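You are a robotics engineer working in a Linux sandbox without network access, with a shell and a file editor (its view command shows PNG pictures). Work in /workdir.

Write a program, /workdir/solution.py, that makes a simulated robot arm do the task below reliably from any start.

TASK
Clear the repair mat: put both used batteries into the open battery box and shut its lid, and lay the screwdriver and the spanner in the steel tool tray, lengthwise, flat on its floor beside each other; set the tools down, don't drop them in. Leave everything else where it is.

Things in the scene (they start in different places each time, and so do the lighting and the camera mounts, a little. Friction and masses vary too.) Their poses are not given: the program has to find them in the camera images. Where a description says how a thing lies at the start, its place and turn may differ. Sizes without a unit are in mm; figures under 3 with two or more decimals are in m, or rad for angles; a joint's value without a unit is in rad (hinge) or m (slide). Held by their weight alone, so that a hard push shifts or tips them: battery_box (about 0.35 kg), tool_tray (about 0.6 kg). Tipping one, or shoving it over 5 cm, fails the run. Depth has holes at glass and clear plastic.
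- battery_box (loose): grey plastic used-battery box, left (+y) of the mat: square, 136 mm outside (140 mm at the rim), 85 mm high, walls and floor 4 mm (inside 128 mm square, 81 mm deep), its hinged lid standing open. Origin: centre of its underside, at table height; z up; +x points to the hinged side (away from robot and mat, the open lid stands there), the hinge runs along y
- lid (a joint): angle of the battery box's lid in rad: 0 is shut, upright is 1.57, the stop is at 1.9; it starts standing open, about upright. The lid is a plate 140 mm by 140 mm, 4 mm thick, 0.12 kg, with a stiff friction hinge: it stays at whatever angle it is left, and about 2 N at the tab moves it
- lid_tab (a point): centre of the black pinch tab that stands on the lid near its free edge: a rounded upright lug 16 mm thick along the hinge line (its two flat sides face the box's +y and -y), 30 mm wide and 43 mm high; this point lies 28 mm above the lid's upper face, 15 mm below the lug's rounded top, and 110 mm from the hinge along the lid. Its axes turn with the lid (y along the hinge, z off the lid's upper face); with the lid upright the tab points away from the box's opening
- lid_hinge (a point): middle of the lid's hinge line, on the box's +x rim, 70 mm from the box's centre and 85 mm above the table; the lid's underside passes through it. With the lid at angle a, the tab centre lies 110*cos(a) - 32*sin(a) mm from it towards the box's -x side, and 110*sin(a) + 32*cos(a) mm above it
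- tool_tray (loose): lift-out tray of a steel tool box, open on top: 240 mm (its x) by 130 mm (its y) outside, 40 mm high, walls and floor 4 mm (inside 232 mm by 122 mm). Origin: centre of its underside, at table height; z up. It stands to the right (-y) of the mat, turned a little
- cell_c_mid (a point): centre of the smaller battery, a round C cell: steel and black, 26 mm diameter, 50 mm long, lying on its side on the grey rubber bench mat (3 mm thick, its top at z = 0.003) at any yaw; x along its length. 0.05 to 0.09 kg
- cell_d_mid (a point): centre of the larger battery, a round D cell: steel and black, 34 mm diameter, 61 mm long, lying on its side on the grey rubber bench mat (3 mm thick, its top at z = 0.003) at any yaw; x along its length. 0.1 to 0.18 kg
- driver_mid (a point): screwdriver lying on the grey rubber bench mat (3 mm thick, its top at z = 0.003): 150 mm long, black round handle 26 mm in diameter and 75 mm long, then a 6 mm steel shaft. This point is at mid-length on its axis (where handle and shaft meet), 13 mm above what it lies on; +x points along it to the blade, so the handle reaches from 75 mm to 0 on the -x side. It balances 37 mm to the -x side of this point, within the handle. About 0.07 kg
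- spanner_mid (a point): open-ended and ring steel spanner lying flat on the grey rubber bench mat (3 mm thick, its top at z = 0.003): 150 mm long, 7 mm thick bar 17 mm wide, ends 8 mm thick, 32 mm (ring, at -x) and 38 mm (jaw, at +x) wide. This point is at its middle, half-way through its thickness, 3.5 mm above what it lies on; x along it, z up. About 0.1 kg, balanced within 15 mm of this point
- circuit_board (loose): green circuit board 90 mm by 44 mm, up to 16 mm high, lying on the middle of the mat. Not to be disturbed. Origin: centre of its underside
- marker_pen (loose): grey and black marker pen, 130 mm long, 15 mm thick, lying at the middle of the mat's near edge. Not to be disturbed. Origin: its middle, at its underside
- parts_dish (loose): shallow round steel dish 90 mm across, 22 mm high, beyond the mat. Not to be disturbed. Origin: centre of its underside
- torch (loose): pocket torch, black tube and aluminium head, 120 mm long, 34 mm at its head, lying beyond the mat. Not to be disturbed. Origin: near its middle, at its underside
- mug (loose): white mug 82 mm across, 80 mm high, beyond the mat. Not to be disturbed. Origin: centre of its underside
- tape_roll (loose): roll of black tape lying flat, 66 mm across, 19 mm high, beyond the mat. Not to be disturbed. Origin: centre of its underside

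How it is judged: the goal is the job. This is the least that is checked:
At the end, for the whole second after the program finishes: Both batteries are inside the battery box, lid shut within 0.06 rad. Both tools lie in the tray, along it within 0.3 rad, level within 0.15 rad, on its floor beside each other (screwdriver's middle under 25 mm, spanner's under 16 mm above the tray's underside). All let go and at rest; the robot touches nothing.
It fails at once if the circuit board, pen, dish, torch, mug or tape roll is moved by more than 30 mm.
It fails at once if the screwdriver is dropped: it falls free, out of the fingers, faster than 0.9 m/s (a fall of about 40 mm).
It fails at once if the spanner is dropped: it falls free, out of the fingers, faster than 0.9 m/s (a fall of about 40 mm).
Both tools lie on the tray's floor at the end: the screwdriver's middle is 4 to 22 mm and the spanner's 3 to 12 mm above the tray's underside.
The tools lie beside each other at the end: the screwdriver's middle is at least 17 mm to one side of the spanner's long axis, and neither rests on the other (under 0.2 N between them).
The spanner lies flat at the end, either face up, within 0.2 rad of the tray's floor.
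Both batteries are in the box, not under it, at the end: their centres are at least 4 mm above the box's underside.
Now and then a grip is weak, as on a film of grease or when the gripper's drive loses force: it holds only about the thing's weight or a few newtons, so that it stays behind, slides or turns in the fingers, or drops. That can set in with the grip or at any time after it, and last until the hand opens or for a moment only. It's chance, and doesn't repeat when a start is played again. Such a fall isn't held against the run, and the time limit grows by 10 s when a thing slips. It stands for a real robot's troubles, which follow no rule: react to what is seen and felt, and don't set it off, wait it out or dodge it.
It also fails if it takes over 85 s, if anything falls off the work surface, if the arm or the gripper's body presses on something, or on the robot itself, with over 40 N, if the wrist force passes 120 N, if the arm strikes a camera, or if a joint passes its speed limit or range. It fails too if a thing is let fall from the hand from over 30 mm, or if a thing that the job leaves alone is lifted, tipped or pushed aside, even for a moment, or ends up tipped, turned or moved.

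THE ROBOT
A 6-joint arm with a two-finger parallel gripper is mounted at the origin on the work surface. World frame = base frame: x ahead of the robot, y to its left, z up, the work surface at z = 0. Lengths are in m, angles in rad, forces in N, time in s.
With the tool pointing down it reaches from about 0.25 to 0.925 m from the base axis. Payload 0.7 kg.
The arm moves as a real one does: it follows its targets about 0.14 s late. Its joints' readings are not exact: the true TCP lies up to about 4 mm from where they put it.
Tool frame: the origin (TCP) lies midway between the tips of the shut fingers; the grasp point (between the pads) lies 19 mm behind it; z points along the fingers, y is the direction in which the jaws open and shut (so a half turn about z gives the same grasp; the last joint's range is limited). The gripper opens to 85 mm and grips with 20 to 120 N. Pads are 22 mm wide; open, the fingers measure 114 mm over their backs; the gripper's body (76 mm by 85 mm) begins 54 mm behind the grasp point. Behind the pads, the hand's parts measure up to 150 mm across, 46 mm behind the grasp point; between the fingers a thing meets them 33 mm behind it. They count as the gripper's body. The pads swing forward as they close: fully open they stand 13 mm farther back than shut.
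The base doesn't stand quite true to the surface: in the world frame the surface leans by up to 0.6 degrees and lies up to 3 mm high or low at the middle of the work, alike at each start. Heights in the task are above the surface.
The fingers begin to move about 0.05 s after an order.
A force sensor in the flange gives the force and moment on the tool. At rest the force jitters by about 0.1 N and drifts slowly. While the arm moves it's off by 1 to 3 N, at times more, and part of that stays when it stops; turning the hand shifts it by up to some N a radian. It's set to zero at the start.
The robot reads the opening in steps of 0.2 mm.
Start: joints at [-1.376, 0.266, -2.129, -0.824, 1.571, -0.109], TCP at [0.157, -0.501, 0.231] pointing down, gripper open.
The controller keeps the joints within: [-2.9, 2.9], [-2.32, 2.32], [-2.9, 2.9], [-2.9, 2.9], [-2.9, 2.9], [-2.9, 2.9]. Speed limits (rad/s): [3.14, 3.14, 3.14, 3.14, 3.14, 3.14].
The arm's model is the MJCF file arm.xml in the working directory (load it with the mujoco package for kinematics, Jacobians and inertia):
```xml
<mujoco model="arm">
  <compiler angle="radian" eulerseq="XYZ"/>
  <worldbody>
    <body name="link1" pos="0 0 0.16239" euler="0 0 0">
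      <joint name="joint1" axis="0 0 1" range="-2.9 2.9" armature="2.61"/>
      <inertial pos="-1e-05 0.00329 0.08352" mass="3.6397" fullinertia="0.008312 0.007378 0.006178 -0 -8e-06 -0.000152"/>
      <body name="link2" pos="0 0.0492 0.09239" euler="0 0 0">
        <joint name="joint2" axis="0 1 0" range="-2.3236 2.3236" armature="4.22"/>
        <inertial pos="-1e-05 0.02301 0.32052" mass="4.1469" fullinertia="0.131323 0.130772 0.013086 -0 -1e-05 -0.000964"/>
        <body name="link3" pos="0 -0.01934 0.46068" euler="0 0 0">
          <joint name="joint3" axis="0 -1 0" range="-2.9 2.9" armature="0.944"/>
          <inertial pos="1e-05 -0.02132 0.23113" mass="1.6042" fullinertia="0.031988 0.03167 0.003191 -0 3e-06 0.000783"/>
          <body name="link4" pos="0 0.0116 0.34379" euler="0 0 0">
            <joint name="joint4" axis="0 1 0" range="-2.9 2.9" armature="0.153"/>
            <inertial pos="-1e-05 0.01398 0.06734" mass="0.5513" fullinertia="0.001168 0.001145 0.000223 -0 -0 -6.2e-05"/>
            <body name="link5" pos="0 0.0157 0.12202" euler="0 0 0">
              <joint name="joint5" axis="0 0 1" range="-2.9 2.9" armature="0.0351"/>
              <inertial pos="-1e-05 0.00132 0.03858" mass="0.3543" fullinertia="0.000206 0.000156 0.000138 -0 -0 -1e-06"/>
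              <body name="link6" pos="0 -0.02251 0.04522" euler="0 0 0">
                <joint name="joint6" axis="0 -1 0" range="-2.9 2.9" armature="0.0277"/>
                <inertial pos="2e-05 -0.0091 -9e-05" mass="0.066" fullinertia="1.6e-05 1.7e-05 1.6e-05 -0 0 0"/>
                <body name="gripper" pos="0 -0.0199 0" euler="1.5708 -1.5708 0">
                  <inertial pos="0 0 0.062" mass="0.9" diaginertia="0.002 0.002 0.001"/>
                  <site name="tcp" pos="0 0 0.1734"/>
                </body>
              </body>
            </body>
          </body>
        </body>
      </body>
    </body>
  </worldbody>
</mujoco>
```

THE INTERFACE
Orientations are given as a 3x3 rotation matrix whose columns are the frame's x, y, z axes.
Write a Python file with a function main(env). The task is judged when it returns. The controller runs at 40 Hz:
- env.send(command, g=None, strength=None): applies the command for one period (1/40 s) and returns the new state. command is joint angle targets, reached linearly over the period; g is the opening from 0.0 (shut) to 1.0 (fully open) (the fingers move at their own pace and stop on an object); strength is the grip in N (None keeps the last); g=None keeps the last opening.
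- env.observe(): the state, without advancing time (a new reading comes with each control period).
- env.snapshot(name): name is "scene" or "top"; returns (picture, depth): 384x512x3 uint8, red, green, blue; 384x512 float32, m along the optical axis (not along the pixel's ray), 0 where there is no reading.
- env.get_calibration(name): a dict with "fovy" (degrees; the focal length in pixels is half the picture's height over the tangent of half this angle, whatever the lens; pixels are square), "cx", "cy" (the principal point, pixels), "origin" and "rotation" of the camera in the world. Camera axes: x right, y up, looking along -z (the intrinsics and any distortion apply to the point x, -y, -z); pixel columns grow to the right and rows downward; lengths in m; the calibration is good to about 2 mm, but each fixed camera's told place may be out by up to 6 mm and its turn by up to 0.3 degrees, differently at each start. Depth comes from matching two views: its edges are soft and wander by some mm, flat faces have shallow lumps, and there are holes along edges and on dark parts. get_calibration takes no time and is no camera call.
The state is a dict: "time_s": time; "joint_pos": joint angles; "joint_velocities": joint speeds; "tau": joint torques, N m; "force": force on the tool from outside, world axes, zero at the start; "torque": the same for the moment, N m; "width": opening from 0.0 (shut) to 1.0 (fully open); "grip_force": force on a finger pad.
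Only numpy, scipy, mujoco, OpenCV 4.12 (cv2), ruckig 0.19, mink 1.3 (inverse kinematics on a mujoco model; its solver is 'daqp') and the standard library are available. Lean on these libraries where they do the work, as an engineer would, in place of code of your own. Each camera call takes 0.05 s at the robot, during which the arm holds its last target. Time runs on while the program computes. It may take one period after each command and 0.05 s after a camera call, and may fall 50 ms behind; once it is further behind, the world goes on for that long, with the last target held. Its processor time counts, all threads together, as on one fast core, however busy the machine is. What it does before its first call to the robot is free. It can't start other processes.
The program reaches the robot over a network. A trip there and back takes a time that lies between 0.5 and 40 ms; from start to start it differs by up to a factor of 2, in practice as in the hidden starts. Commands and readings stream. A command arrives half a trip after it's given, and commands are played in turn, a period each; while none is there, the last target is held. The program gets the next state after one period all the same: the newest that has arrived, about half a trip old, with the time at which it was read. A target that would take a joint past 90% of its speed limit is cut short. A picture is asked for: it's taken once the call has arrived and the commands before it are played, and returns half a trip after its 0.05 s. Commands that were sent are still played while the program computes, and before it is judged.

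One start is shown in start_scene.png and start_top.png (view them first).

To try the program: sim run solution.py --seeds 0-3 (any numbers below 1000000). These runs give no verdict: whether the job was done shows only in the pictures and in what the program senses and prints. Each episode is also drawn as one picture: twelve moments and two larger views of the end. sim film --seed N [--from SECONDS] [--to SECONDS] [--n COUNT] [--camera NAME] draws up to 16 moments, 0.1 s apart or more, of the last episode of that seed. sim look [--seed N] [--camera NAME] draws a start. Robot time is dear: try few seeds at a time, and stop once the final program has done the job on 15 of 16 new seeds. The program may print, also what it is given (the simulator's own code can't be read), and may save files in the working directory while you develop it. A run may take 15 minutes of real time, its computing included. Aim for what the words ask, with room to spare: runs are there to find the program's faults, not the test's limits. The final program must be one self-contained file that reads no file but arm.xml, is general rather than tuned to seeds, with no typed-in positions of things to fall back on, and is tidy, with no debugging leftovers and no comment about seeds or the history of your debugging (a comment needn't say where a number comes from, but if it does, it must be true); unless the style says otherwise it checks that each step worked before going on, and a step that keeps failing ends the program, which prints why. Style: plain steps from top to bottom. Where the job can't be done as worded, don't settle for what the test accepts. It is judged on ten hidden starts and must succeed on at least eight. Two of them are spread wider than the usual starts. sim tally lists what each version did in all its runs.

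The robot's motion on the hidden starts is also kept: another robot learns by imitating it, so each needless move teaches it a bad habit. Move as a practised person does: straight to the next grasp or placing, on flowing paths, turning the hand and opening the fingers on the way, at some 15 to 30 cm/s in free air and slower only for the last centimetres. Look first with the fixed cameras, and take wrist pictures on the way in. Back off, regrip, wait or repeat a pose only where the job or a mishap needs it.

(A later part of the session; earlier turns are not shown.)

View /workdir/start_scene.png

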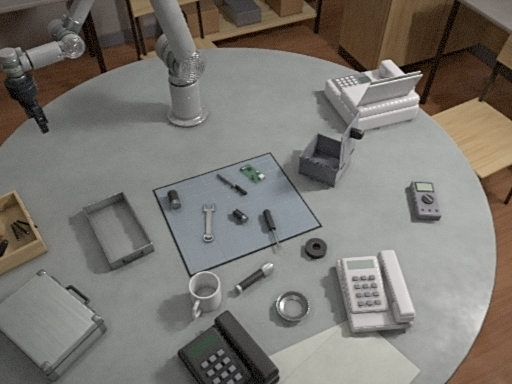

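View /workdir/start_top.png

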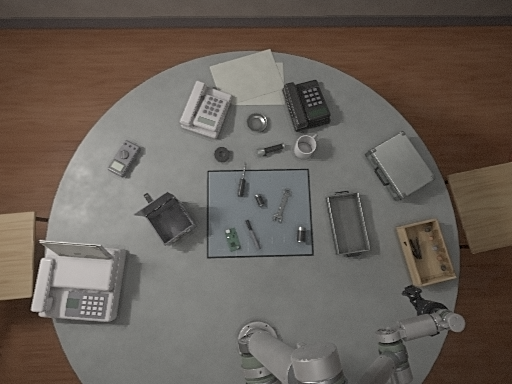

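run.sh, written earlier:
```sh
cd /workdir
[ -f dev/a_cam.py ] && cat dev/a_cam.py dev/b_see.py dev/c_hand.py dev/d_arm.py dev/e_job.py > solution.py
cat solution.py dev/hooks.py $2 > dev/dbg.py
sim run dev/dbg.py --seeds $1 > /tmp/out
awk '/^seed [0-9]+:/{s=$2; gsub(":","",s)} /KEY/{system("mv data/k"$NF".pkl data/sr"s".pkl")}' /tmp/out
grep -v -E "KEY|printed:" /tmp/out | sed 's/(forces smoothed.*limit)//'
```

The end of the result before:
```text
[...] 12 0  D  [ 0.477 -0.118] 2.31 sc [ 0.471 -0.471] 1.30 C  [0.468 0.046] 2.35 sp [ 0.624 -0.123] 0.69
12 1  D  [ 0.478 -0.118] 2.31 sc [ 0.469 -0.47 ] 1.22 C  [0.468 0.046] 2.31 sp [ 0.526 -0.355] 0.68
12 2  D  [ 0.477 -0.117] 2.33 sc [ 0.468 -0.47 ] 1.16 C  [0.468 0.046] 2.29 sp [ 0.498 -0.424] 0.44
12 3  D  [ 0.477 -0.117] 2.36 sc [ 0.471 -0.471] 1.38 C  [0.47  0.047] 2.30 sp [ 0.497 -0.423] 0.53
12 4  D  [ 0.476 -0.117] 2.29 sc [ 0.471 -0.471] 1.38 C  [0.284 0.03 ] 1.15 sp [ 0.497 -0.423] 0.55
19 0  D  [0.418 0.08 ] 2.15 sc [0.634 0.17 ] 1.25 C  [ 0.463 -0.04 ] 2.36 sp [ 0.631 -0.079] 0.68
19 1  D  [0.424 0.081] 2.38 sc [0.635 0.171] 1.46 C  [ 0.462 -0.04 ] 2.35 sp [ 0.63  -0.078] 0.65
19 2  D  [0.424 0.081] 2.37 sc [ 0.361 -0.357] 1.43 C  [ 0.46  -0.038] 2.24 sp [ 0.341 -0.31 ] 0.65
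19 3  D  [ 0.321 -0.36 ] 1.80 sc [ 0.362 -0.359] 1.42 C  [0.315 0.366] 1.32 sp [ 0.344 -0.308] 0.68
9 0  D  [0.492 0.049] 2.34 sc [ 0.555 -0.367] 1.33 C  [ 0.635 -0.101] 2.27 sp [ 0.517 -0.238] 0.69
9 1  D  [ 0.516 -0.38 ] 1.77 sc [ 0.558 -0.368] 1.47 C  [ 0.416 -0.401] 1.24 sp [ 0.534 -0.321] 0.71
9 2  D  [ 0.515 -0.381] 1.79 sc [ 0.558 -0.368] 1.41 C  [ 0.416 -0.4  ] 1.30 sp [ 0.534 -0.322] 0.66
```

```bash
cd /workdir; python - <<'E'
import pickle,numpy as np,cv2
for s in (7,8,9,11,12,19,21,22):
    d=pickle.load(open('data/sr%d.pkl'%s,'rb'))
    print(s,[[int(abs(cv2.GaussianBlur(d[n][k][0].mean(2)-d[n][k+2][0].mean(2),(0,0),1.2)).max()) for k in range(0,len(d[n]),3)] for n in('top','scene')])
E
```

```text
7 [[3, 28, 4, 17, 9, 97], [6, 32, 5, 14, 5, 27]]
8 [[3, 30, 5, 61], [5, 24, 4, 22]]
9 [[3, 29, 28, 128], [6, 27, 28, 36]]
11 [[3, 61, 4, 38], [7, 28, 8, 27]]
12 [[8, 16, 24, 15, 29, 45], [5, 24, 21, 11, 21, 67]]
19 [[3, 29, 35, 24, 126], [7, 24, 20, 24, 43]]
21 [[5, 73], [6, 37]]
22 [[4, 76], [6, 47]]
```

```bash
cd /workdir; PYTHONPATH=dev python - <<'E'
from ed import *
between('def find_at_rest','def look_again','')
rep("""        arm.hold(0.15)
        scene.look()
        seen =""","""        scene.wait_until_still()
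        scene.look()
        seen =""")
rep("        if HOME[name] in seen if arm.held_width else find_at_rest(scene, name, spot, radius, share):\n","        found = HOME[name] in seen if arm.held_width else scene.find_near(name, spot, radius, share)\n        if found:\n")
rep("    def fuse(self):",'''    def wait_until_still(self):
        """Watch, for some seconds at most, until nothing rolls any more."""
        frames = []
        for _ in range(80):
            frames = frames[-3:] + [blur(self.env.snapshot("scene")[0].mean(-1), 1.2)]
            if len(frames) == 4 and np.abs(frames[-1] - frames[0]).max() < 14:
                return

    def fuse(self):''')
rep('''        self.cameras = [Camera(env, "top"), Camera(env, "scene")]''','''        self.env, self.cameras = env, [Camera(env, "top"), Camera(env, "scene")]''')
save()
h=open('dev/hooks.py').read()
a=h.index("_wrap(globals(),'find_at_rest'"); b=h.index('\n',a)
h=h[:a]+"_wrap(globals(),'look_again',lambda r,a,s,n,xy:print(_t(),'refind z',round(a.hand[2],2),xy,s.poses[n]))\n_wrap(globals(),'pick',lambda r,a,s,n,g:g.merit<.005 and print('TIGHT',round(g.room,4),g.thickness,g.skew,round(r.along,3),end='; '))"+h[b:]
h=h.replace("r=s.e.snapshot(n); _P.append((n,r)); return r","r=s.e.snapshot(n); _tb.extract_stack(limit=2)[0].name=='wait_until_still' or _P.append((n,r)); return r")
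open('dev/hooks.py','w').write(h)
E
bash dev/run.sh 11-16 dev/drop.py
```

```text
seed 11: ran (42.94 s, 5.68 s of it while the program computed)
  peaks : {'wrist_N': 22.21, 'joint_speed': 0.51}
    5.9 grip 23.2 50N dz 0.9; 7.5 FORCED DROP [ 0.3754 -0.1298  0.1043]
    screwdriver: it slipped out of the fingers
    11.0 refind z 0.15 [ 0.3768 -0.1088] [ 0.4148 -0.1758  6.2012]
    12.7 grip 24.6 49N dz 1.2; 15.0 touch 0.0; 15.1 screwdriver done
    18.0 touch 0.1; 18.4 grip 15.0 52N dz -1.8; 21.1 touch 0.0; 21.3 spanner done
    24.1 grip 24.1 50N dz 0.8; 25.8 FORCED DROP [0.4231 0.2136 0.1225]
    C cell: it slipped out of the fingers
    34.4 refind z 0.2 [0.4331 0.195 ] [0.4371 0.313  2.4811]
    40.3 grip 24.6 48N dz 0.3; TIGHT -0.0004 0.026 0 -0.014; C cell: the hand may have nudged something
    Stopped: it slipped out of the fingers.
    tray moved [ 1. -1.] pen moved [1. 3.] board moved [0. 0.] lid 1.48 -> 1.49
    spanner in tray [  0. -28.] yaw 0.01 score 0.49 off [ 0.5 -0.1]
    screwdriver in tray [-15.  20.] yaw 0.01 score 1.51 off [3.4 0.9]
seed 12: ran (71.58 s, 16.89 s of it while the program computed)
  peaks : {'wrist_N': 21.66, 'joint_speed': 0.35}
    6.1 grip 23.2 50N dz 0.6; 9.5 touch 2.4; screwdriver: it may have shifted in the fingers
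    18.3 refind z 0.2 [ 0.5052 -0.4778] [ 0.4712 -0.4678  2.8866]
    18.3 screwdriver done
    20.8 touch 0.7; 21.2 grip 15.0 51N dz -1.8; 22.8 FORCED DROP [ 0.5299 -0.3413  0.11  ]
    spanner: it slipped out of the fingers
    26.0 refind z 0.15 [ 0.5378 -0.3217] [ 0.5188 -0.3657  2.832 ]
    27.7 touch 33.1; spanner: the fingertips did not find the surface
    36.0 refind z 0.2 [ 0.5196 -0.3634] [ 0.5196 -0.3664  2.832 ]
    39.1 touch 33.1; spanner: the fingertips did not find the surface
    47.2 refind z 0.2 [ 0.5203 -0.364 ] [ 0.5183 -0.366   2.832 ]
    50.3 touch 32.9; spanner: the fingertips did not find the surface
    58.1 refind z 0.2 [ 0.5191 -0.3636] [ 0.5191 -0.3666  2.832 ]
    62.1 touch 2.2; 62.5 grip 14.7 50N dz -2.1; TIGHT -0.0002 0.017 0 -0.0; spanner: the hand may have nudged something
    69.4 refind z 0.2 [ 0.5199 -0.3642] [ 0.5191 -0.3666  2.832 ]
    Stopped: the spanner could not be put away.
    tray moved [ 1. -5.] pen moved [1. 0.] board moved [0. 0.] lid 1.62 -> 1.63
    spanner in tray [ 21. -65.] yaw 0.00 score 0.20 off [-136.  -264.5]
    screwdriver in tray [10. 21.] yaw 0.00 score 1.40 off [ 1.6 -4.4]
seed 13: ran (23.1 s, 5.26 s of it while the program computed)
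  peaks : {'wrist_N': 22.33, 'joint_speed': 0.25}
    5.6 grip 22.9 50N dz 0.7; 8.5 touch 0.4; 8.7 screwdriver done
    11.2 touch -2.9; 11.6 grip 15.0 51N dz -1.7; 12.9 FORCED DROP [ 0.4377 -0.3165  0.103 ]
    spanner: it slipped out of the fingers
    PROPPED False [ 0.5464 -0.2057  0.082 ] 0.0
    Stopped: the spanner is nowhere to be seen.
    tray moved [0. 0.] pen moved [-1.  0.] board moved [ 0. -0.] lid 1.61 -> 1.61
    spanner in tray [-16.  10.] yaw -0.31 score 0.31 off [-142.  -180.5]
    screwdriver in tray [-15.  32.] yaw -0.21 score 1.44 off [-1.3 -8.6]
seed 14: ran (48.41 s, 4.51 s of it while the program computed)
  peaks : {'wrist_N': 18.72, 'joint_speed': 0.61}
    6.1 grip 22.9 50N dz 0.7; 8.7 FORCED DROP [ 0.5584 -0.3712  0.106 ]
    screwdriver: it slipped out of the fingers
    12.0 refind z 0.15 [ 0.557  -0.3501] [ 0.603  -0.3881  0.2732]
    12.0 screwdriver done
    14.9 touch -0.8; 15.4 grip 15.0 50N dz -1.5; 18.2 touch -0.8; 18.4 spanner done
    21.8 grip 24.1 50N dz 1.1; 24.9 C cell done
    28.7 grip 32.3 50N dz 0.8; 30.9 FORCED DROP [0.4825 0.2323 0.1209]
    D cell: it slipped out of the fingers
    35.5 refind z 0.15 [0.4825 0.2323] [0.7285 0.2863 1.4062]
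    37.9 grip 32.0 52N dz 1.0; 41.0 D cell done
    45.0 touch 1.3; The mat is cleared.
    tray moved [0. 1.] pen moved [0. 0.] board moved [0. 0.] lid 1.56 -> 0.05
    spanner in tray [ 27. -24.] yaw -0.02 score 0.56 off [-0.1  0.2]
    screwdriver in tray [32. 30.] yaw 0.12 score 1.35 off [-0.3  0.3]
seed 15: ran (47.65 s, 4.61 s of it while the program computed)
  peaks : {'wrist_N': 20.78, 'joint_speed': 0.5}
    5.4 grip 22.9 50N dz 0.8; 8.4 touch 0.5; 8.6 screwdriver done
    11.9 touch -0.7; 12.3 grip 15.0 51N dz -1.7; 13.4 FORCED DROP [ 0.5624 -0.0053  0.1041]
    spanner: it slipped out of the fingers
    16.8 refind z 0.15 [0.563  0.0154] [ 0.557  -0.0216  0.3916]
    18.5 touch 0.2; 18.9 grip 15.0 51N dz -1.7; 21.7 touch 0.2; 21.8 spanner done
    24.1 grip 24.1 51N dz 0.8; 25.0 FORCED DROP [ 0.539  -0.1003  0.1137]
    C cell: it slipped out of the fingers
    28.2 refind z 0.15 [ 0.543  -0.1194] [ 0.538  -0.0444  2.9322]
    29.9 grip 24.1 50N dz 0.9; 33.1 C cell done
    36.2 grip 32.3 51N dz 0.8; 40.2 D cell done
    44.2 touch 0.4; The mat is cleared.
    tray moved [ 0. -1.] pen moved [ 0. -1.] board moved [0. 0.] lid 1.57 -> 0.04
    spanner in tray [ -1. -28.] yaw 0.06 score 0.70 off [ 0.6 -1.3]
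    screwdriver in tray [10. 26.] yaw 0.03 score 1.49 off [-0.8  0.1]
seed 16: ran (43.02 s, 7.1 s of it while the program computed)
  peaks : {'wrist_N': 28.38, 'joint_speed': 0.35}
    6.1 grip 23.2 50N dz 0.7; 7.4 FORCED DROP [ 0.5976 -0.0659  0.1045]
    screwdriver: it slipped out of the fingers
    15.5 refind z 0.2 [ 0.6019 -0.0525] [ 0.5989 -0.1395  5.9645]
    18.0 grip 23.2 50N dz 0.5; TIGHT 0.0045 0.026 0 0.062; 20.9 touch -0.2; 21.1 screwdriver done
    23.6 touch 1.1; 24.0 grip 15.0 49N dz -1.0; 26.5 touch -0.3; 26.6 spanner done
    29.1 grip 24.1 51N dz 0.8; 30.3 FORCED DROP [ 0.5387 -0.0418  0.118 ]
    C cell: it slipped out of the fingers
    PROPPED False [ 0.5573 -0.1662  1.2083] 0.0
    Stopped: the C cell is nowhere to be seen.
    tray moved [1. 1.] pen moved [ 1. -0.] board moved [0. 1.] lid 1.56 -> 1.55
    spanner in tray [ 1. 26.] yaw -0.00 score 0.63 off [1.9 0.3]
    screwdriver in tray [ 14. -34.] yaw -0.16 score 1.39 off [  5.2 -10.6]
seed 11 drawn, picture: /workdir/pics/film_50_11.png
seed 12 drawn, picture: /workdir/pics/film_50_12.png
seed 13 drawn, picture: /workdir/pics/film_50_13.png
seed 14 drawn, picture: /workdir/pics/film_50_14.png
seed 15 drawn, picture: /workdir/pics/film_50_15.png
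seed 16 drawn, picture: /workdir/pics/film_50_16.png
6 run
```

```bash
cd /workdir; python - <<'E'
import cv2,numpy as np
r=[]
for s in (11,12,13,16):
    im=cv2.imread('pics/film_50_%d.png'%s)[675:]
    r.append(np.hstack([cv2.resize(im[150:340,130:490],None,fx=2,fy=2,interpolation=cv2.INTER_CUBIC),cv2.resize(im[120:373,660:1100],(660,380),interpolation=cv2.INTER_CUBIC)]))
cv2.imwrite('pics/a.png',np.vstack(r))
E
python dev/log.py 11 38.4 41.6 6
```

View /workdir/pics/a.png

```text
t | cmd xyz yaw roll | tcp xyz | F | w grip
38.42 | 447 302 50.7 -0.66 0.00 | 446.6 302.4 56.1 | 1.2 -0.2 0.4 | 39.1 0.0
38.57 | 447 302 45.4 -0.66 0.00 | 446.6 302.4 50.8 | 0.9 0.0 0.4 | 39.1 0.0
38.72 | 447 302 40.2 -0.66 0.00 | 446.6 302.4 45.6 | 0.8 -0.3 -0.1 | 39.1 0.0
38.87 | 447 302 34.9 -0.66 0.00 | 446.6 302.4 40.3 | 0.9 -0.1 0.6 | 39.1 0.0
39.02 | 447 302 29.7 -0.66 0.00 | 446.6 302.4 35.1 | 1.4 -0.1 0.3 | 39.1 0.0
39.17 | 447 302 24.4 -0.66 0.00 | 446.4 302.3 29.7 | 1.3 -0.0 0.8 | 39.1 0.0
39.32 | 447 302 19.2 -0.66 0.00 | 446.2 302.2 24.4 | 1.4 0.2 0.9 | 39.1 0.0
39.47 | 447 302 13.9 -0.66 0.00 | 445.8 302.0 19.0 | 1.9 0.7 0.3 | 39.1 0.0
39.62 | 447 302 8.7 -0.66 0.00 | 445.3 301.7 13.5 | 0.6 0.4 1.0 | 39.1 0.0
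39.77 | 447 302 4.2 -0.66 0.00 | 444.9 301.5 8.1 | 0.6 0.1 0.2 | 39.1 0.0
39.92 | 447 302 2.9 -0.66 0.00 | 445.7 301.9 4.1 | 0.4 -0.3 0.3 | 39.1 0.0
40.07 | 447 302 2.8 -0.66 0.00 | 446.2 302.2 2.8 | 0.8 0.0 0.3 | 39.1 0.0
40.22 | 447 302 2.8 -0.66 0.00 | 446.8 302.6 3.1 | 0.7 0.1 4.1 | 24.6 47.6
40.37 | 447 302 4.3 -0.66 0.00 | 446.8 302.6 3.1 | -0.3 1.6 0.6 | 23.9 57.2
40.52 | 447 302 25.3 -0.66 0.00 | 446.1 302.2 3.2 | 1.2 0.3 -1.7 | 25.5 9.6
40.67 | 447 302 65.8 -0.66 0.00 | 446.7 302.6 22.3 | 0.9 0.8 -1.8 | 25.5 7.8
40.82 | 447 302 107.8 -0.66 0.00 | 446.5 302.7 60.6 | 0.9 0.1 -0.9 | 9.1 0.0
40.97 | 447 302 121.2 -0.66 0.00 | 446.3 302.8 101.6 | 1.4 0.1 2.1 | 2.3 0.0
```

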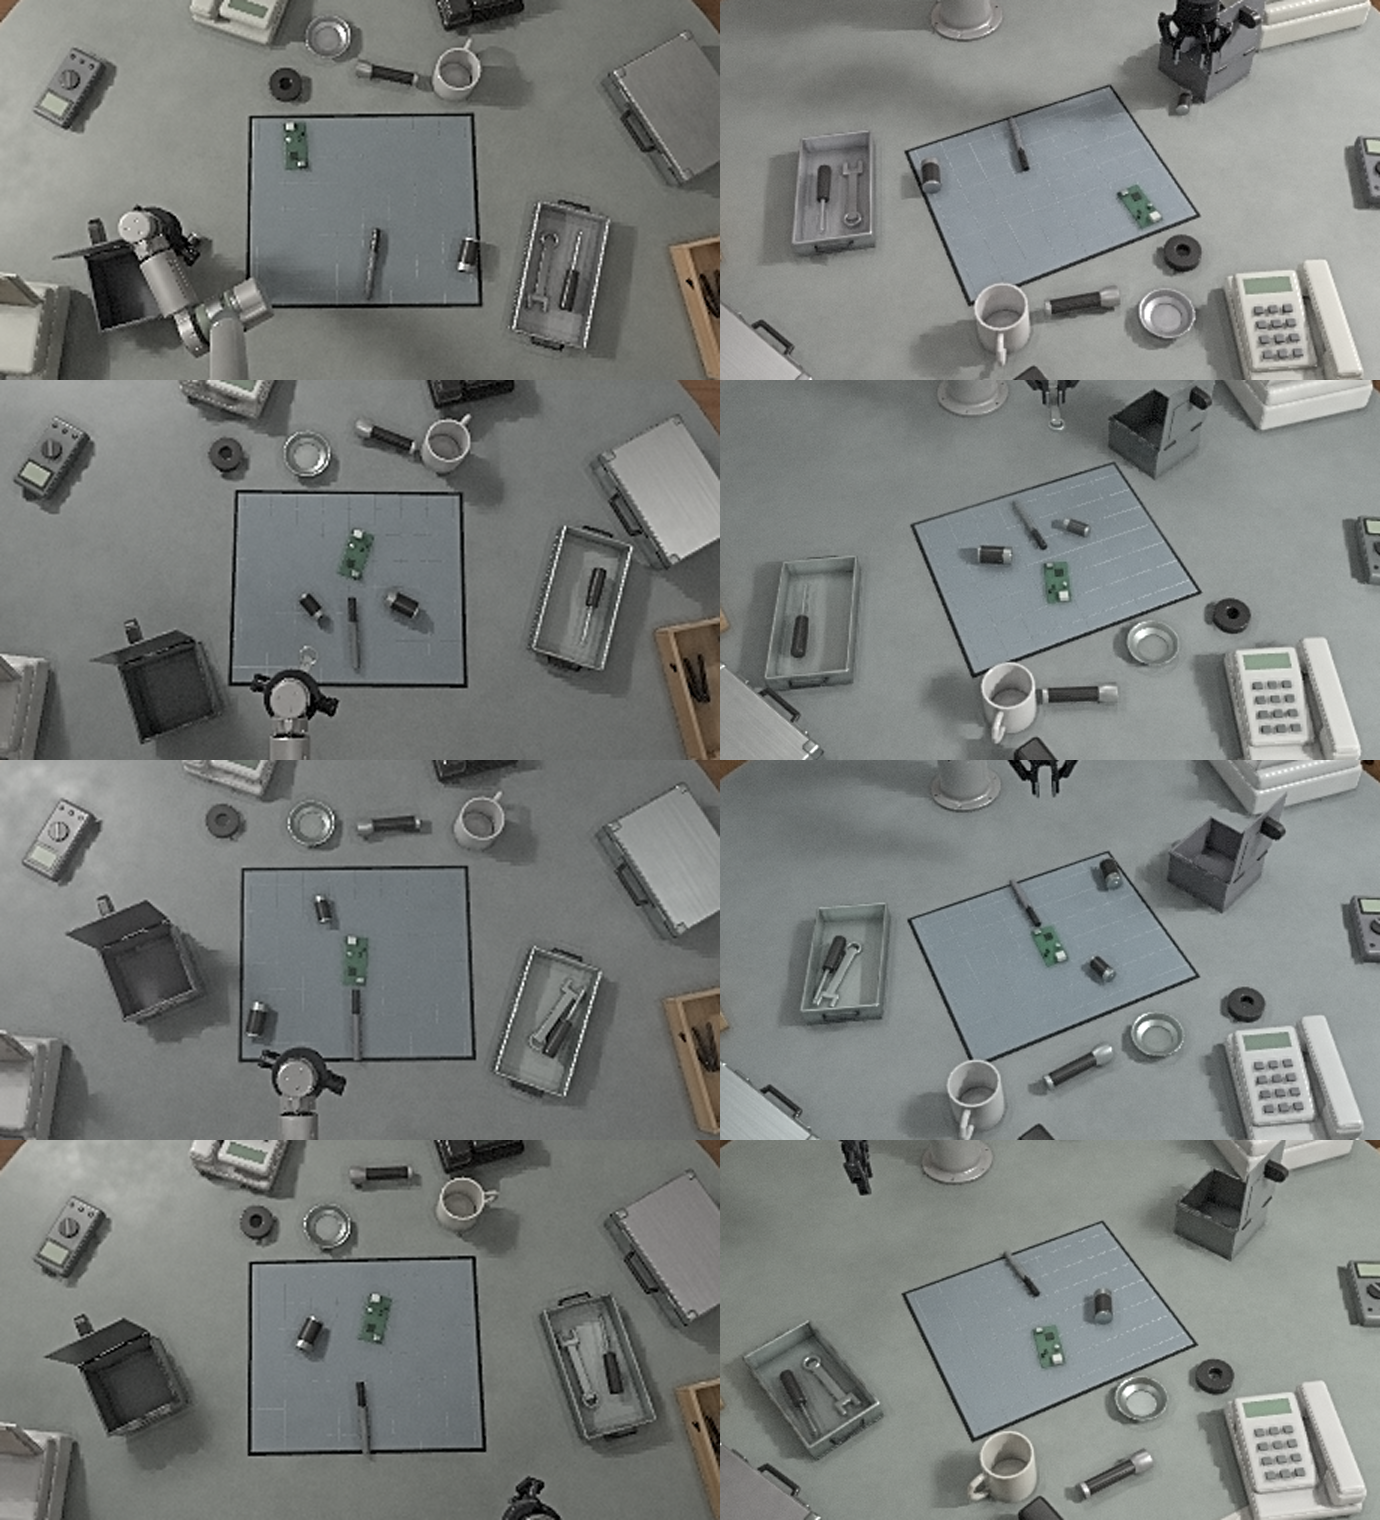

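```bash
cd /workdir; sim film --seed 16 --from 30.1 --to 35 --n 8 --camera top | tee /tmp/f; cp $(awk '{print $NF}' /tmp/f) pics/a.png; python dev/log.py 12 6 9.8 8; python dev/log.py 16 17.8 21.5 10
```

View /workdir/pics/a.png

```text
picture: /workdir/pics/part_4_16.png
t | cmd xyz yaw roll | tcp xyz | F | w grip
6.02 | 610 95 5.8 -1.62 0.00 | 610.2 95.4 6.5 | -2.5 0.6 4.2 | 23.2 50.1
6.22 | 610 95 7.7 -1.62 0.00 | 610.2 95.4 6.5 | -2.4 0.5 3.8 | 23.2 50.0
6.42 | 610 95 34.9 -1.62 0.00 | 608.9 95.3 8.6 | -0.4 0.3 -3.0 | 23.2 49.6
6.62 | 607 81 82.6 -1.59 0.00 | 610.9 95.6 45.9 | 0.1 1.1 -1.2 | 23.2 49.6
6.82 | 598 33 102.7 -1.47 0.00 | 608.5 74.4 89.2 | -0.6 1.5 0.5 | 23.2 49.6
7.02 | 588 -22 105.0 -1.34 0.00 | 599.5 23.8 103.7 | 0.4 0.6 -0.1 | 23.2 49.6
7.22 | 578 -77 105.0 -1.21 0.00 | 588.6 -31.4 104.3 | -1.5 0.4 0.7 | 23.2 49.6
7.42 | 568 -132 105.0 -1.08 0.00 | 578.8 -86.8 104.2 | 0.8 -1.4 0.8 | 23.2 49.6
7.62 | 558 -187 105.0 -0.95 0.00 | 567.6 -141.6 104.5 | -0.7 0.1 1.3 | 23.2 49.6
7.82 | 548 -242 105.0 -0.82 0.00 | 557.9 -196.7 107.3 | 0.1 0.8 -0.9 | 23.2 49.7
8.02 | 538 -297 105.0 -0.69 0.00 | 548.2 -251.9 107.5 | 0.1 -0.8 -1.8 | 23.2 49.6
8.22 | 528 -352 105.0 -0.56 0.00 | 538.5 -307.1 107.5 | 0.2 1.7 -1.0 | 23.2 49.6
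8.42 | 518 -407 103.9 -0.43 0.00 | 528.7 -362.2 107.5 | 0.3 -0.3 -0.1 | 22.9 51.8
8.62 | 508 -459 90.6 -0.31 0.00 | 519.3 -417.3 104.9 | -0.4 -0.9 -1.0 | 22.9 51.8
8.82 | 505 -478 56.0 -0.27 0.00 | 510.8 -461.6 85.1 | 0.4 -0.9 0.4 | 22.9 51.8
9.02 | 505 -478 26.7 -0.27 0.00 | 507.9 -473.4 50.0 | 1.0 -1.1 -0.4 | 22.9 51.8
9.22 | 505 -478 11.7 -0.27 0.00 | 506.8 -475.3 23.3 | 0.3 -1.0 -0.7 | 22.9 51.8
9.42 | 505 -478 8.0 -0.27 0.00 | 505.1 -477.1 11.0 | 0.1 -0.9 -0.7 | 22.9 51.8
9.62 | 505 -478 11.9 -0.27 0.00 | 505.5 -478.5 9.7 | 0.5 -0.5 -0.1 | 26.4 0.0
t | cmd xyz yaw roll | tcp xyz | F | w grip
17.80 | 540 -120 5.8 -0.32 0.00 | 538.8 -120.7 6.7 | 2.3 1.2 0.3 | 37.9 0.0
18.05 | 540 -120 5.8 -0.32 0.00 | 539.9 -120.2 6.4 | 0.5 1.2 2.5 | 23.2 49.5
18.30 | 540 -120 19.8 -0.32 0.00 | 539.9 -120.2 6.3 | 1.2 0.8 2.5 | 23.2 49.5
18.55 | 537 -130 77.8 -0.30 0.00 | 540.4 -120.1 35.5 | 3.0 1.0 -1.3 | 23.2 49.3
18.80 | 520 -187 103.6 -0.21 0.00 | 533.7 -142.6 88.2 | 2.3 1.5 0.2 | 23.2 49.3
19.05 | 500 -254 105.0 -0.11 0.00 | 515.5 -205.2 102.6 | 2.0 2.7 -1.7 | 23.2 49.3
19.30 | 480 -321 105.0 -0.01 0.00 | 496.7 -272.9 107.2 | 2.9 2.5 -0.4 | 23.2 49.3
19.55 | 460 -389 104.8 0.10 0.00 | 477.2 -340.1 107.3 | 4.2 2.2 -0.6 | 23.2 49.3
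19.80 | 441 -454 94.6 0.20 0.00 | 457.9 -407.4 106.1 | 3.7 4.1 -1.4 | 23.2 49.3
20.05 | 433 -479 53.0 0.24 0.00 | 440.9 -463.8 84.8 | 2.8 2.0 -1.0 | 23.2 49.3
20.30 | 433 -479 20.0 0.24 0.00 | 436.7 -475.4 41.9 | 3.6 2.7 -0.4 | 23.2 49.3
20.55 | 433 -479 9.0 0.24 0.00 | 434.8 -477.4 15.3 | 3.3 2.7 -0.5 | 23.2 49.3
20.80 | 433 -479 5.5 0.24 0.00 | 433.4 -479.2 8.4 | 3.0 3.0 -0.1 | 23.2 49.3
21.05 | 433 -480 9.1 0.24 0.00 | 433.7 -480.2 6.9 | 2.9 2.8 0.3 | 27.8 0.0
21.30 | 433 -479 31.6 0.24 0.00 | 432.8 -479.2 8.5 | 2.5 2.4 -1.3 | 33.0 0.0
```

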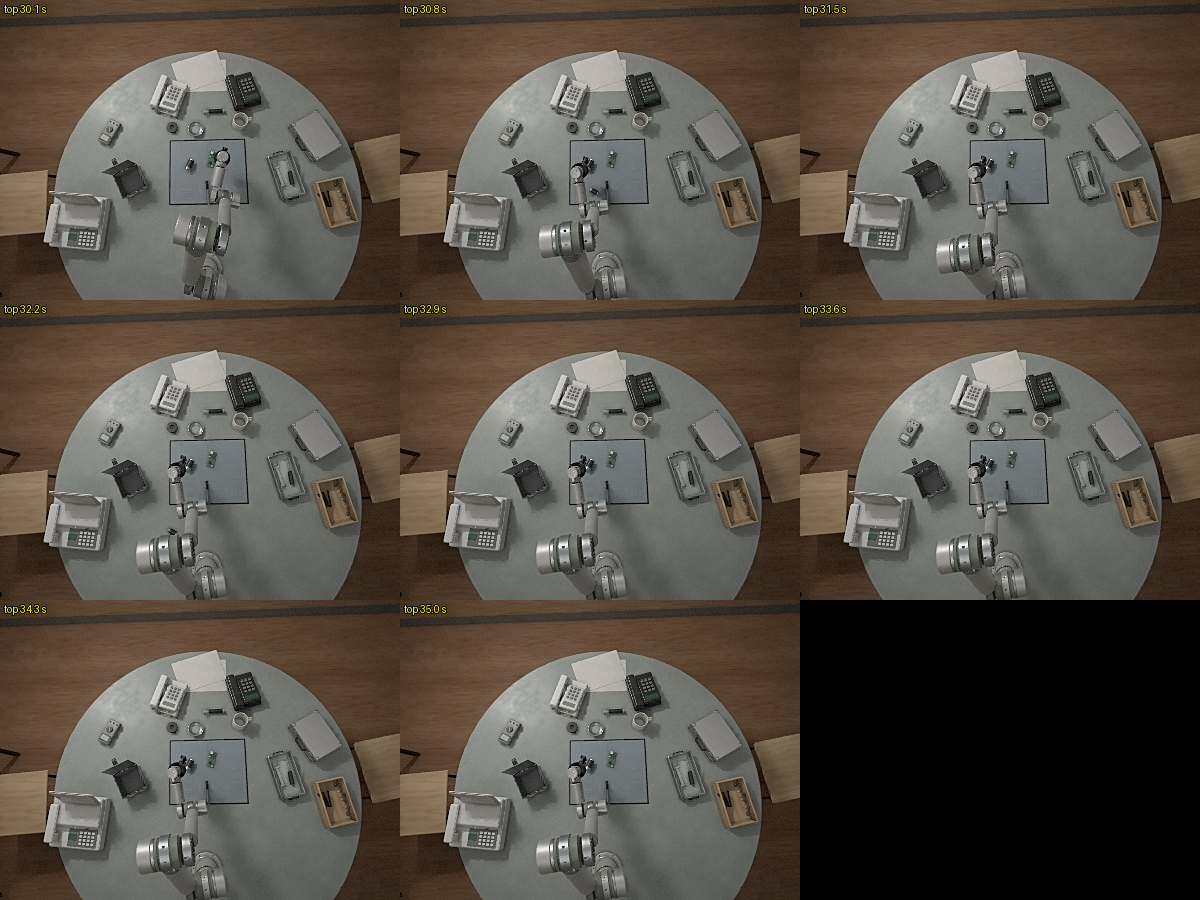

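```bash
cd /workdir; PYTHONPATH=dev python - <<'E'
from ed import *
rep('''            height, edge = height * ground, edge * ground
''','''            height, edge = height * ground * (self.distance_to_others(name, grid) > 0.003), edge * ground
''')
rep('''        for other in set(self.poses) - {name, *CONTAINERS}:
            if not container:
                scores[SHAPES[other].distance(to_frame(self.poses[other], places)) < 0.001] = -9
''','''        if not container:
            scores[self.distance_to_others(name, places) < 0.001] = -9
''')
rep("    def edges(self",'''    def distance_to_others(self, name, xy):
        """The distance from each xy to the nearest small thing other than the named one."""
        distance = np.ones(xy.shape[:-1])
        for other in set(self.poses) - {name, *CONTAINERS}:
            local = to_frame(self.poses[other], xy)
            near = (np.abs(local[..., 0]) < 0.09) & (np.abs(local[..., 1]) < 0.04)
            distance[near] = np.minimum(distance[near], SHAPES[other].distance(local[near]))
        return distance

    def edges(self''')
rep('"D cell": 2.05, "screwdriver": 1.27, "C cell": 2.0','"D cell": 2.0, "screwdriver": 1.2, "C cell": 1.85')
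rep('"spanner": 0.46','"spanner": 0.44')
rep("np.array([-0.1, -0.9]), (600, 900)","np.array([-0.3, -0.9]), (700, 900)")
rep('''        if sizes.max() < 100:
            return False
''','''        if sizes.max() < 100:
            return False
''')
rep("    def find_propped(self, name, xy):\n        \"\"\"Find a thing that has fallen onto another or onto a rim: the largest lump that nothing else explains.\"\"\"",
'''    def find_propped(self, name, xy):
        """Find a thing that does not lie flat: it matches poorly, or only shows as a lump."""
        if self.find_lump(name, xy):
            return True
        found = self.find_near(name, xy, 0.12, 0.65)
        if found:
            self.propped[name] = 0.001
        return found

    def find_lump(self, name, xy):
        """Take the largest lump near xy that nothing else explains to be the named thing."""''')
# arm
rep("self.gripping, self.held_width, self.grip_faltered = False, None, False","self.gripping, self.held_width = False, None")
between('            self.grip_faltered |= self.state','            if self.width() > 0.8','')
rep("self.gripping, self.grip_faltered = True, False","self.gripping = True")
rep("Note a grip that weakens, and come","Note where the thing is still held, and come")
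rep("FAST, NEAR = 0.28, 0.10                           # m/s: in free air, over the last centimetres","FAST, CARRY, NEAR = 0.28, 0.23, 0.10              # m/s: empty, with a thing, over the last centimetres")
rep("def route(scene, start, goal):","def route(scene, start, goal, speed=FAST):")
rep("bent round the open lid where needed","bent round the lid and the base where needed")
rep("    return [(pose, FAST) for pose in max","    return [(pose, speed) for pose in max")
rep("        higher = max(start[Z], goal[Z])\n",'''        reach = np.linalg.norm(poses[:, :2], axis=1)
        poses[:, :2] *= np.maximum(min(reach[0], reach[-1], 0.36) / reach, 1)[:, None]
        higher = max(start[Z], goal[Z])
''')
rep("route(scene, arm.way_out, entry)","route(scene, arm.way_out, entry, CARRY)")
rep('''    arm.way_out, crooked = entry, scene.propped[name]
''','''    arm.way_out = entry
''')
rep('''    arm.release()
    scene.put''','''    crooked = scene.propped[name] or abs(arm.width() - arm.held_width) > 0.003
    arm.release()
    scene.put''')
rep("(crooked or arm.grip_faltered or early > 0.004)","(crooked or early > 0.004)")
between("    tallest = obstacles(","    if name == \"spanner\" and not",'''    over, descent = way_in(scene, name, hand, grasp.room)
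    legs = route(scene, arm.way_out, over) + descent
    speed = NEAR if grasp.room >= AMPLE and not scene.propped[name] else WARY
    arm.way_out = over
''')
rep('''    if name == "spanner" and not scene.propped[name]:       #''','''    if name == "spanner" and scene.propped[name] < 0.002:   #''')
rep("def hold_of(",'''def way_in(scene, name, hand, room):
    """The pose over a grasp, and the legs down from it.

    Where room is short the hand comes down on the free side and only then moves over the thing,
    so that a finger meets a wall from the side and not on its rim.
    """
    points = obstacles(scene, name, hand[:2])
    height = np.clip(points[:, 2].max(initial=0) + 0.025, hand[Z] + 0.06, 0.11)
    if room > 0.0015:
        return at_height(hand, height), [(at_height(hand, hand[Z] + 0.04), FAST)]
    close = at_height(hand, scene.underside(name) + SHAPES[name].height + 0.005)
    offsets = [0.01 * np.r_[np.cos(angle), np.sin(angle), 0, 0, 0, 0] for angle in np.arange(8) * np.pi / 4]
    aside = max((close + offset for offset in offsets), key=lambda pose: clearance(pose, points))
    return at_height(aside, height), [(aside, 0.05), (close, WARY / 2)]


def hold_of(''')
between("    if arm.held_width or scene.find_propped","def push_lid",'''    if arm.held_width:
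        return
    if name in CELLS and scene.inside("box", spot, 0.05) and not scene.find_near(name, spot, 0.2, 0.75):
        scene.put(name, scene.poses["box"].copy())          # it fell over the box, whose walls hide it
    elif not (scene.find_near(name, np.array([0.35, 0]), 0.7, LIKELY) if name in CELLS else False) \\
            and not scene.find_propped(name, spot):
        raise Failure(f"the {name} is nowhere to be seen")


def recover(arm, scene, name):
    """Find out how things stand after a mishap.  Returns whether the thing is where it belongs all the same."""
    spot = arm.last_held[:2]
    if name in CELLS and not arm.held_width and arm.last_held[Z] < BOX_RIM and scene.inside("box", spot):
        scene.put(name, np.r_[spot, arm.hand[YAW]])
        return True
    look_again(arm, scene, name, spot)
    if arm.held_width:
        return False
    return tool_lies_well(scene, name) if name in TOOLS else scene.inside("box", scene.poses[name][:2])


def put_away(arm, scene, name):
    """Put a tool in the tray or a cell in the box, trying again after a mishap."""
    for attempt in range(7):
        try:
            if attempt and recover(arm, scene, name):
                return
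            if not arm.held_width:
                grasp = plan_grasp(scene, name)
                arm.last_held = grasp.hand[:3]
                hold = pick(arm, scene, name, grasp)
                if grasp.room < 0 and scene.inside(HOME[name], grasp.hand[:2], 0.07):
                    look_again(arm, scene, name, grasp.hand[:2])        # the hand may have shifted the container
            set_down(arm, scene, name, hold)
            return
        except Mishap as mishap:
            print(f"{name}: {mishap}")
    raise Failure(f"the {name} could not be put away")


''')
between("    if arm.held_width:\n        return\n    if name in CELLS and scene.inside(\"box\", spot, 0.05)","def recover",'''    if arm.held_width or scene.find_propped(name, spot):
        return
    if name in TOOLS or not scene.inside("box", spot, 0.06):
        raise Failure(f"the {name} is nowhere to be seen")
    scene.put(name, scene.poses["box"].copy())    # it fell over the box, whose walls hide it


''')
rep("(drawn_back, 0.5, LIKELY)):","(drawn_back, far, LIKELY)):")
rep("    for view, radius, share in (","    far = 0.7 if name in CELLS else 0.35\n    for view, radius, share in (")
rep("found = self.find_near(name, xy, 0.12, 0.65)","found = self.find_near(name, xy, 0.12, 0.65 if name in TOOLS else 0.78)")
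rep("return np.abs(to_frame(tray, points)[:, 1]).min() > 0.002","return np.abs(to_frame(tray, points)[:, 1]).min() > 0.004")
save()
E
OMP_NUM_THREADS=1 python dev/t3.py | tail -11; bash dev/run.sh 11-13 dev/drop.py
```

View /workdir/pics/a.png

```text
seed 11: stopped at 38.99 s: the arm or the gripper's body pressed on something with over 40 N (gripper body on battery_box_c4) (38.99 s, 4.48 s of it while the program computed)
  peaks : {'wrist_N': 40.28, 'joint_speed': 0.49}
    5.9 grip 23.2 50N dz 0.9; 7.8 FORCED DROP [ 0.3756 -0.123   0.1045]
    screwdriver: it slipped out of the fingers
    11.2 refind z 0.15 [ 0.3767 -0.1057] [ 0.4157 -0.1667  5.9098]
    12.9 grip 23.2 50N dz 1.0; 15.5 touch 0.0; 15.7 screwdriver done
    18.5 touch 0.1; 18.9 grip 15.0 52N dz -1.8; 21.8 touch 3.1; 22.0 spanner done
    24.8 grip 24.1 50N dz 0.8; 26.7 FORCED DROP [0.4275 0.2015 0.1226]
    C cell: it slipped out of the fingers
    29.9 refind z 0.15 [0.433  0.1913] [0.463  0.3343 3.4477]
    C cell: the hand ran into something
    34.7 refind z 0.15 [0.4771 0.3362] [0.4941 0.2642 3.5605]
    36.3 grip 24.1 51N dz 1.0; 38.9 touch 47.2; C cell: it met something above the floor
seed 12: ran (53.18 s, 5.86 s of it while the program computed)
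  peaks : {'wrist_N': 23.84, 'joint_speed': 0.5}
    6.1 grip 23.2 50N dz 0.6; 9.9 touch 5.1; screwdriver: it may have shifted in the fingers
    13.4 refind z 0.15 [ 0.5055 -0.4773] [ 0.4705 -0.4703  2.9413]
    13.4 screwdriver done
    15.8 touch 0.7; 16.3 grip 15.0 51N dz -1.9; 18.0 FORCED DROP [ 0.5345 -0.3308  0.1094]
    spanner: it slipped out of the fingers
    21.3 refind z 0.15 [ 0.5408 -0.3147] [ 0.5298 -0.3507  3.1052]
    22.9 touch 0.0; 23.3 grip 15.0 52N dz -1.9; 25.2 touch -0.1; 25.4 spanner done
    28.6 grip 24.3 48N dz 1.2; 29.6 FORCED DROP [0.4445 0.0935 0.1139]
    C cell: it slipped out of the fingers
    32.7 refind z 0.15 [0.452  0.0796] [ 0.36    0.0956 -0.6283]
    35.1 grip 24.1 50N dz 1.1; 38.2 C cell done
    41.4 grip 32.3 51N dz 0.8; 45.6 touch 0.6; 45.8 D cell done
    49.7 touch 1.7; The mat is cleared.
    tray moved [1. 4.] pen moved [0. 0.] board moved [0. 0.] lid 1.62 -> 0.05
    spanner in tray [ -0. -25.] yaw -0.01 score 0.56 off [ 0.4 -0.6]
    screwdriver in tray [ 9. 21.] yaw 0.02 score 1.37 off [-0.2  0. ]
seed 13: ran (34.53 s, 5.62 s of it while the program computed)
  peaks : {'wrist_N': 22.27, 'joint_speed': 0.26}
    5.7 grip 22.9 50N dz 0.7; 8.9 touch 0.4; 9.1 screwdriver done
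    11.6 touch -2.9; 12.0 grip 15.0 51N dz -1.7; 13.4 FORCED DROP [ 0.4407 -0.3124  0.1042]
    spanner: it slipped out of the fingers
    16.7 refind z 0.15 [ 0.4519 -0.2999] [ 0.4079 -0.3719 -0.428 ]
    16.7 spanner done
    19.5 grip 24.1 51N dz 0.8; 21.1 FORCED DROP [0.5602 0.2079 0.1243]
    C cell: it slipped out of the fingers
    PROPPED False [0.6094 0.0423 0.2417] 0.0
    Stopped: the C cell is nowhere to be seen.
    tray moved [0. 0.] pen moved [0. 0.] board moved [ 0. -0.] lid 1.61 -> 1.61
    spanner in tray [-15.  -6.] yaw -0.08 score 0.65 off [0.9 0.2]
    screwdriver in tray [-16.  20.] yaw 0.02 score 1.32 off [3.2 1.9]
seed 11 drawn, picture: /workdir/pics/film_53_11.png
seed 12 drawn, picture: /workdir/pics/film_53_12.png
seed 13 drawn, picture: /workdir/pics/film_53_13.png
3 run
Traceback (most recent call last):
  File "/workdir/dev/t3.py", line 17, in <module>
    print(s,'%.2f %.3f'%(t1-t,time.process_time()-t1),sc.poses['box'],round(sc.lid,2),np.array([x[1]*1000 for x in G]),np.array([1000*(to_frame(sc.poses[n],x[0][:2])[0]-GRASPS[n][0]) for n,x in zip(GRASPS,G)]))
                                                                                                                                                            ~~~~^^^^
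IndexError: invalid index to scalar variable.
```

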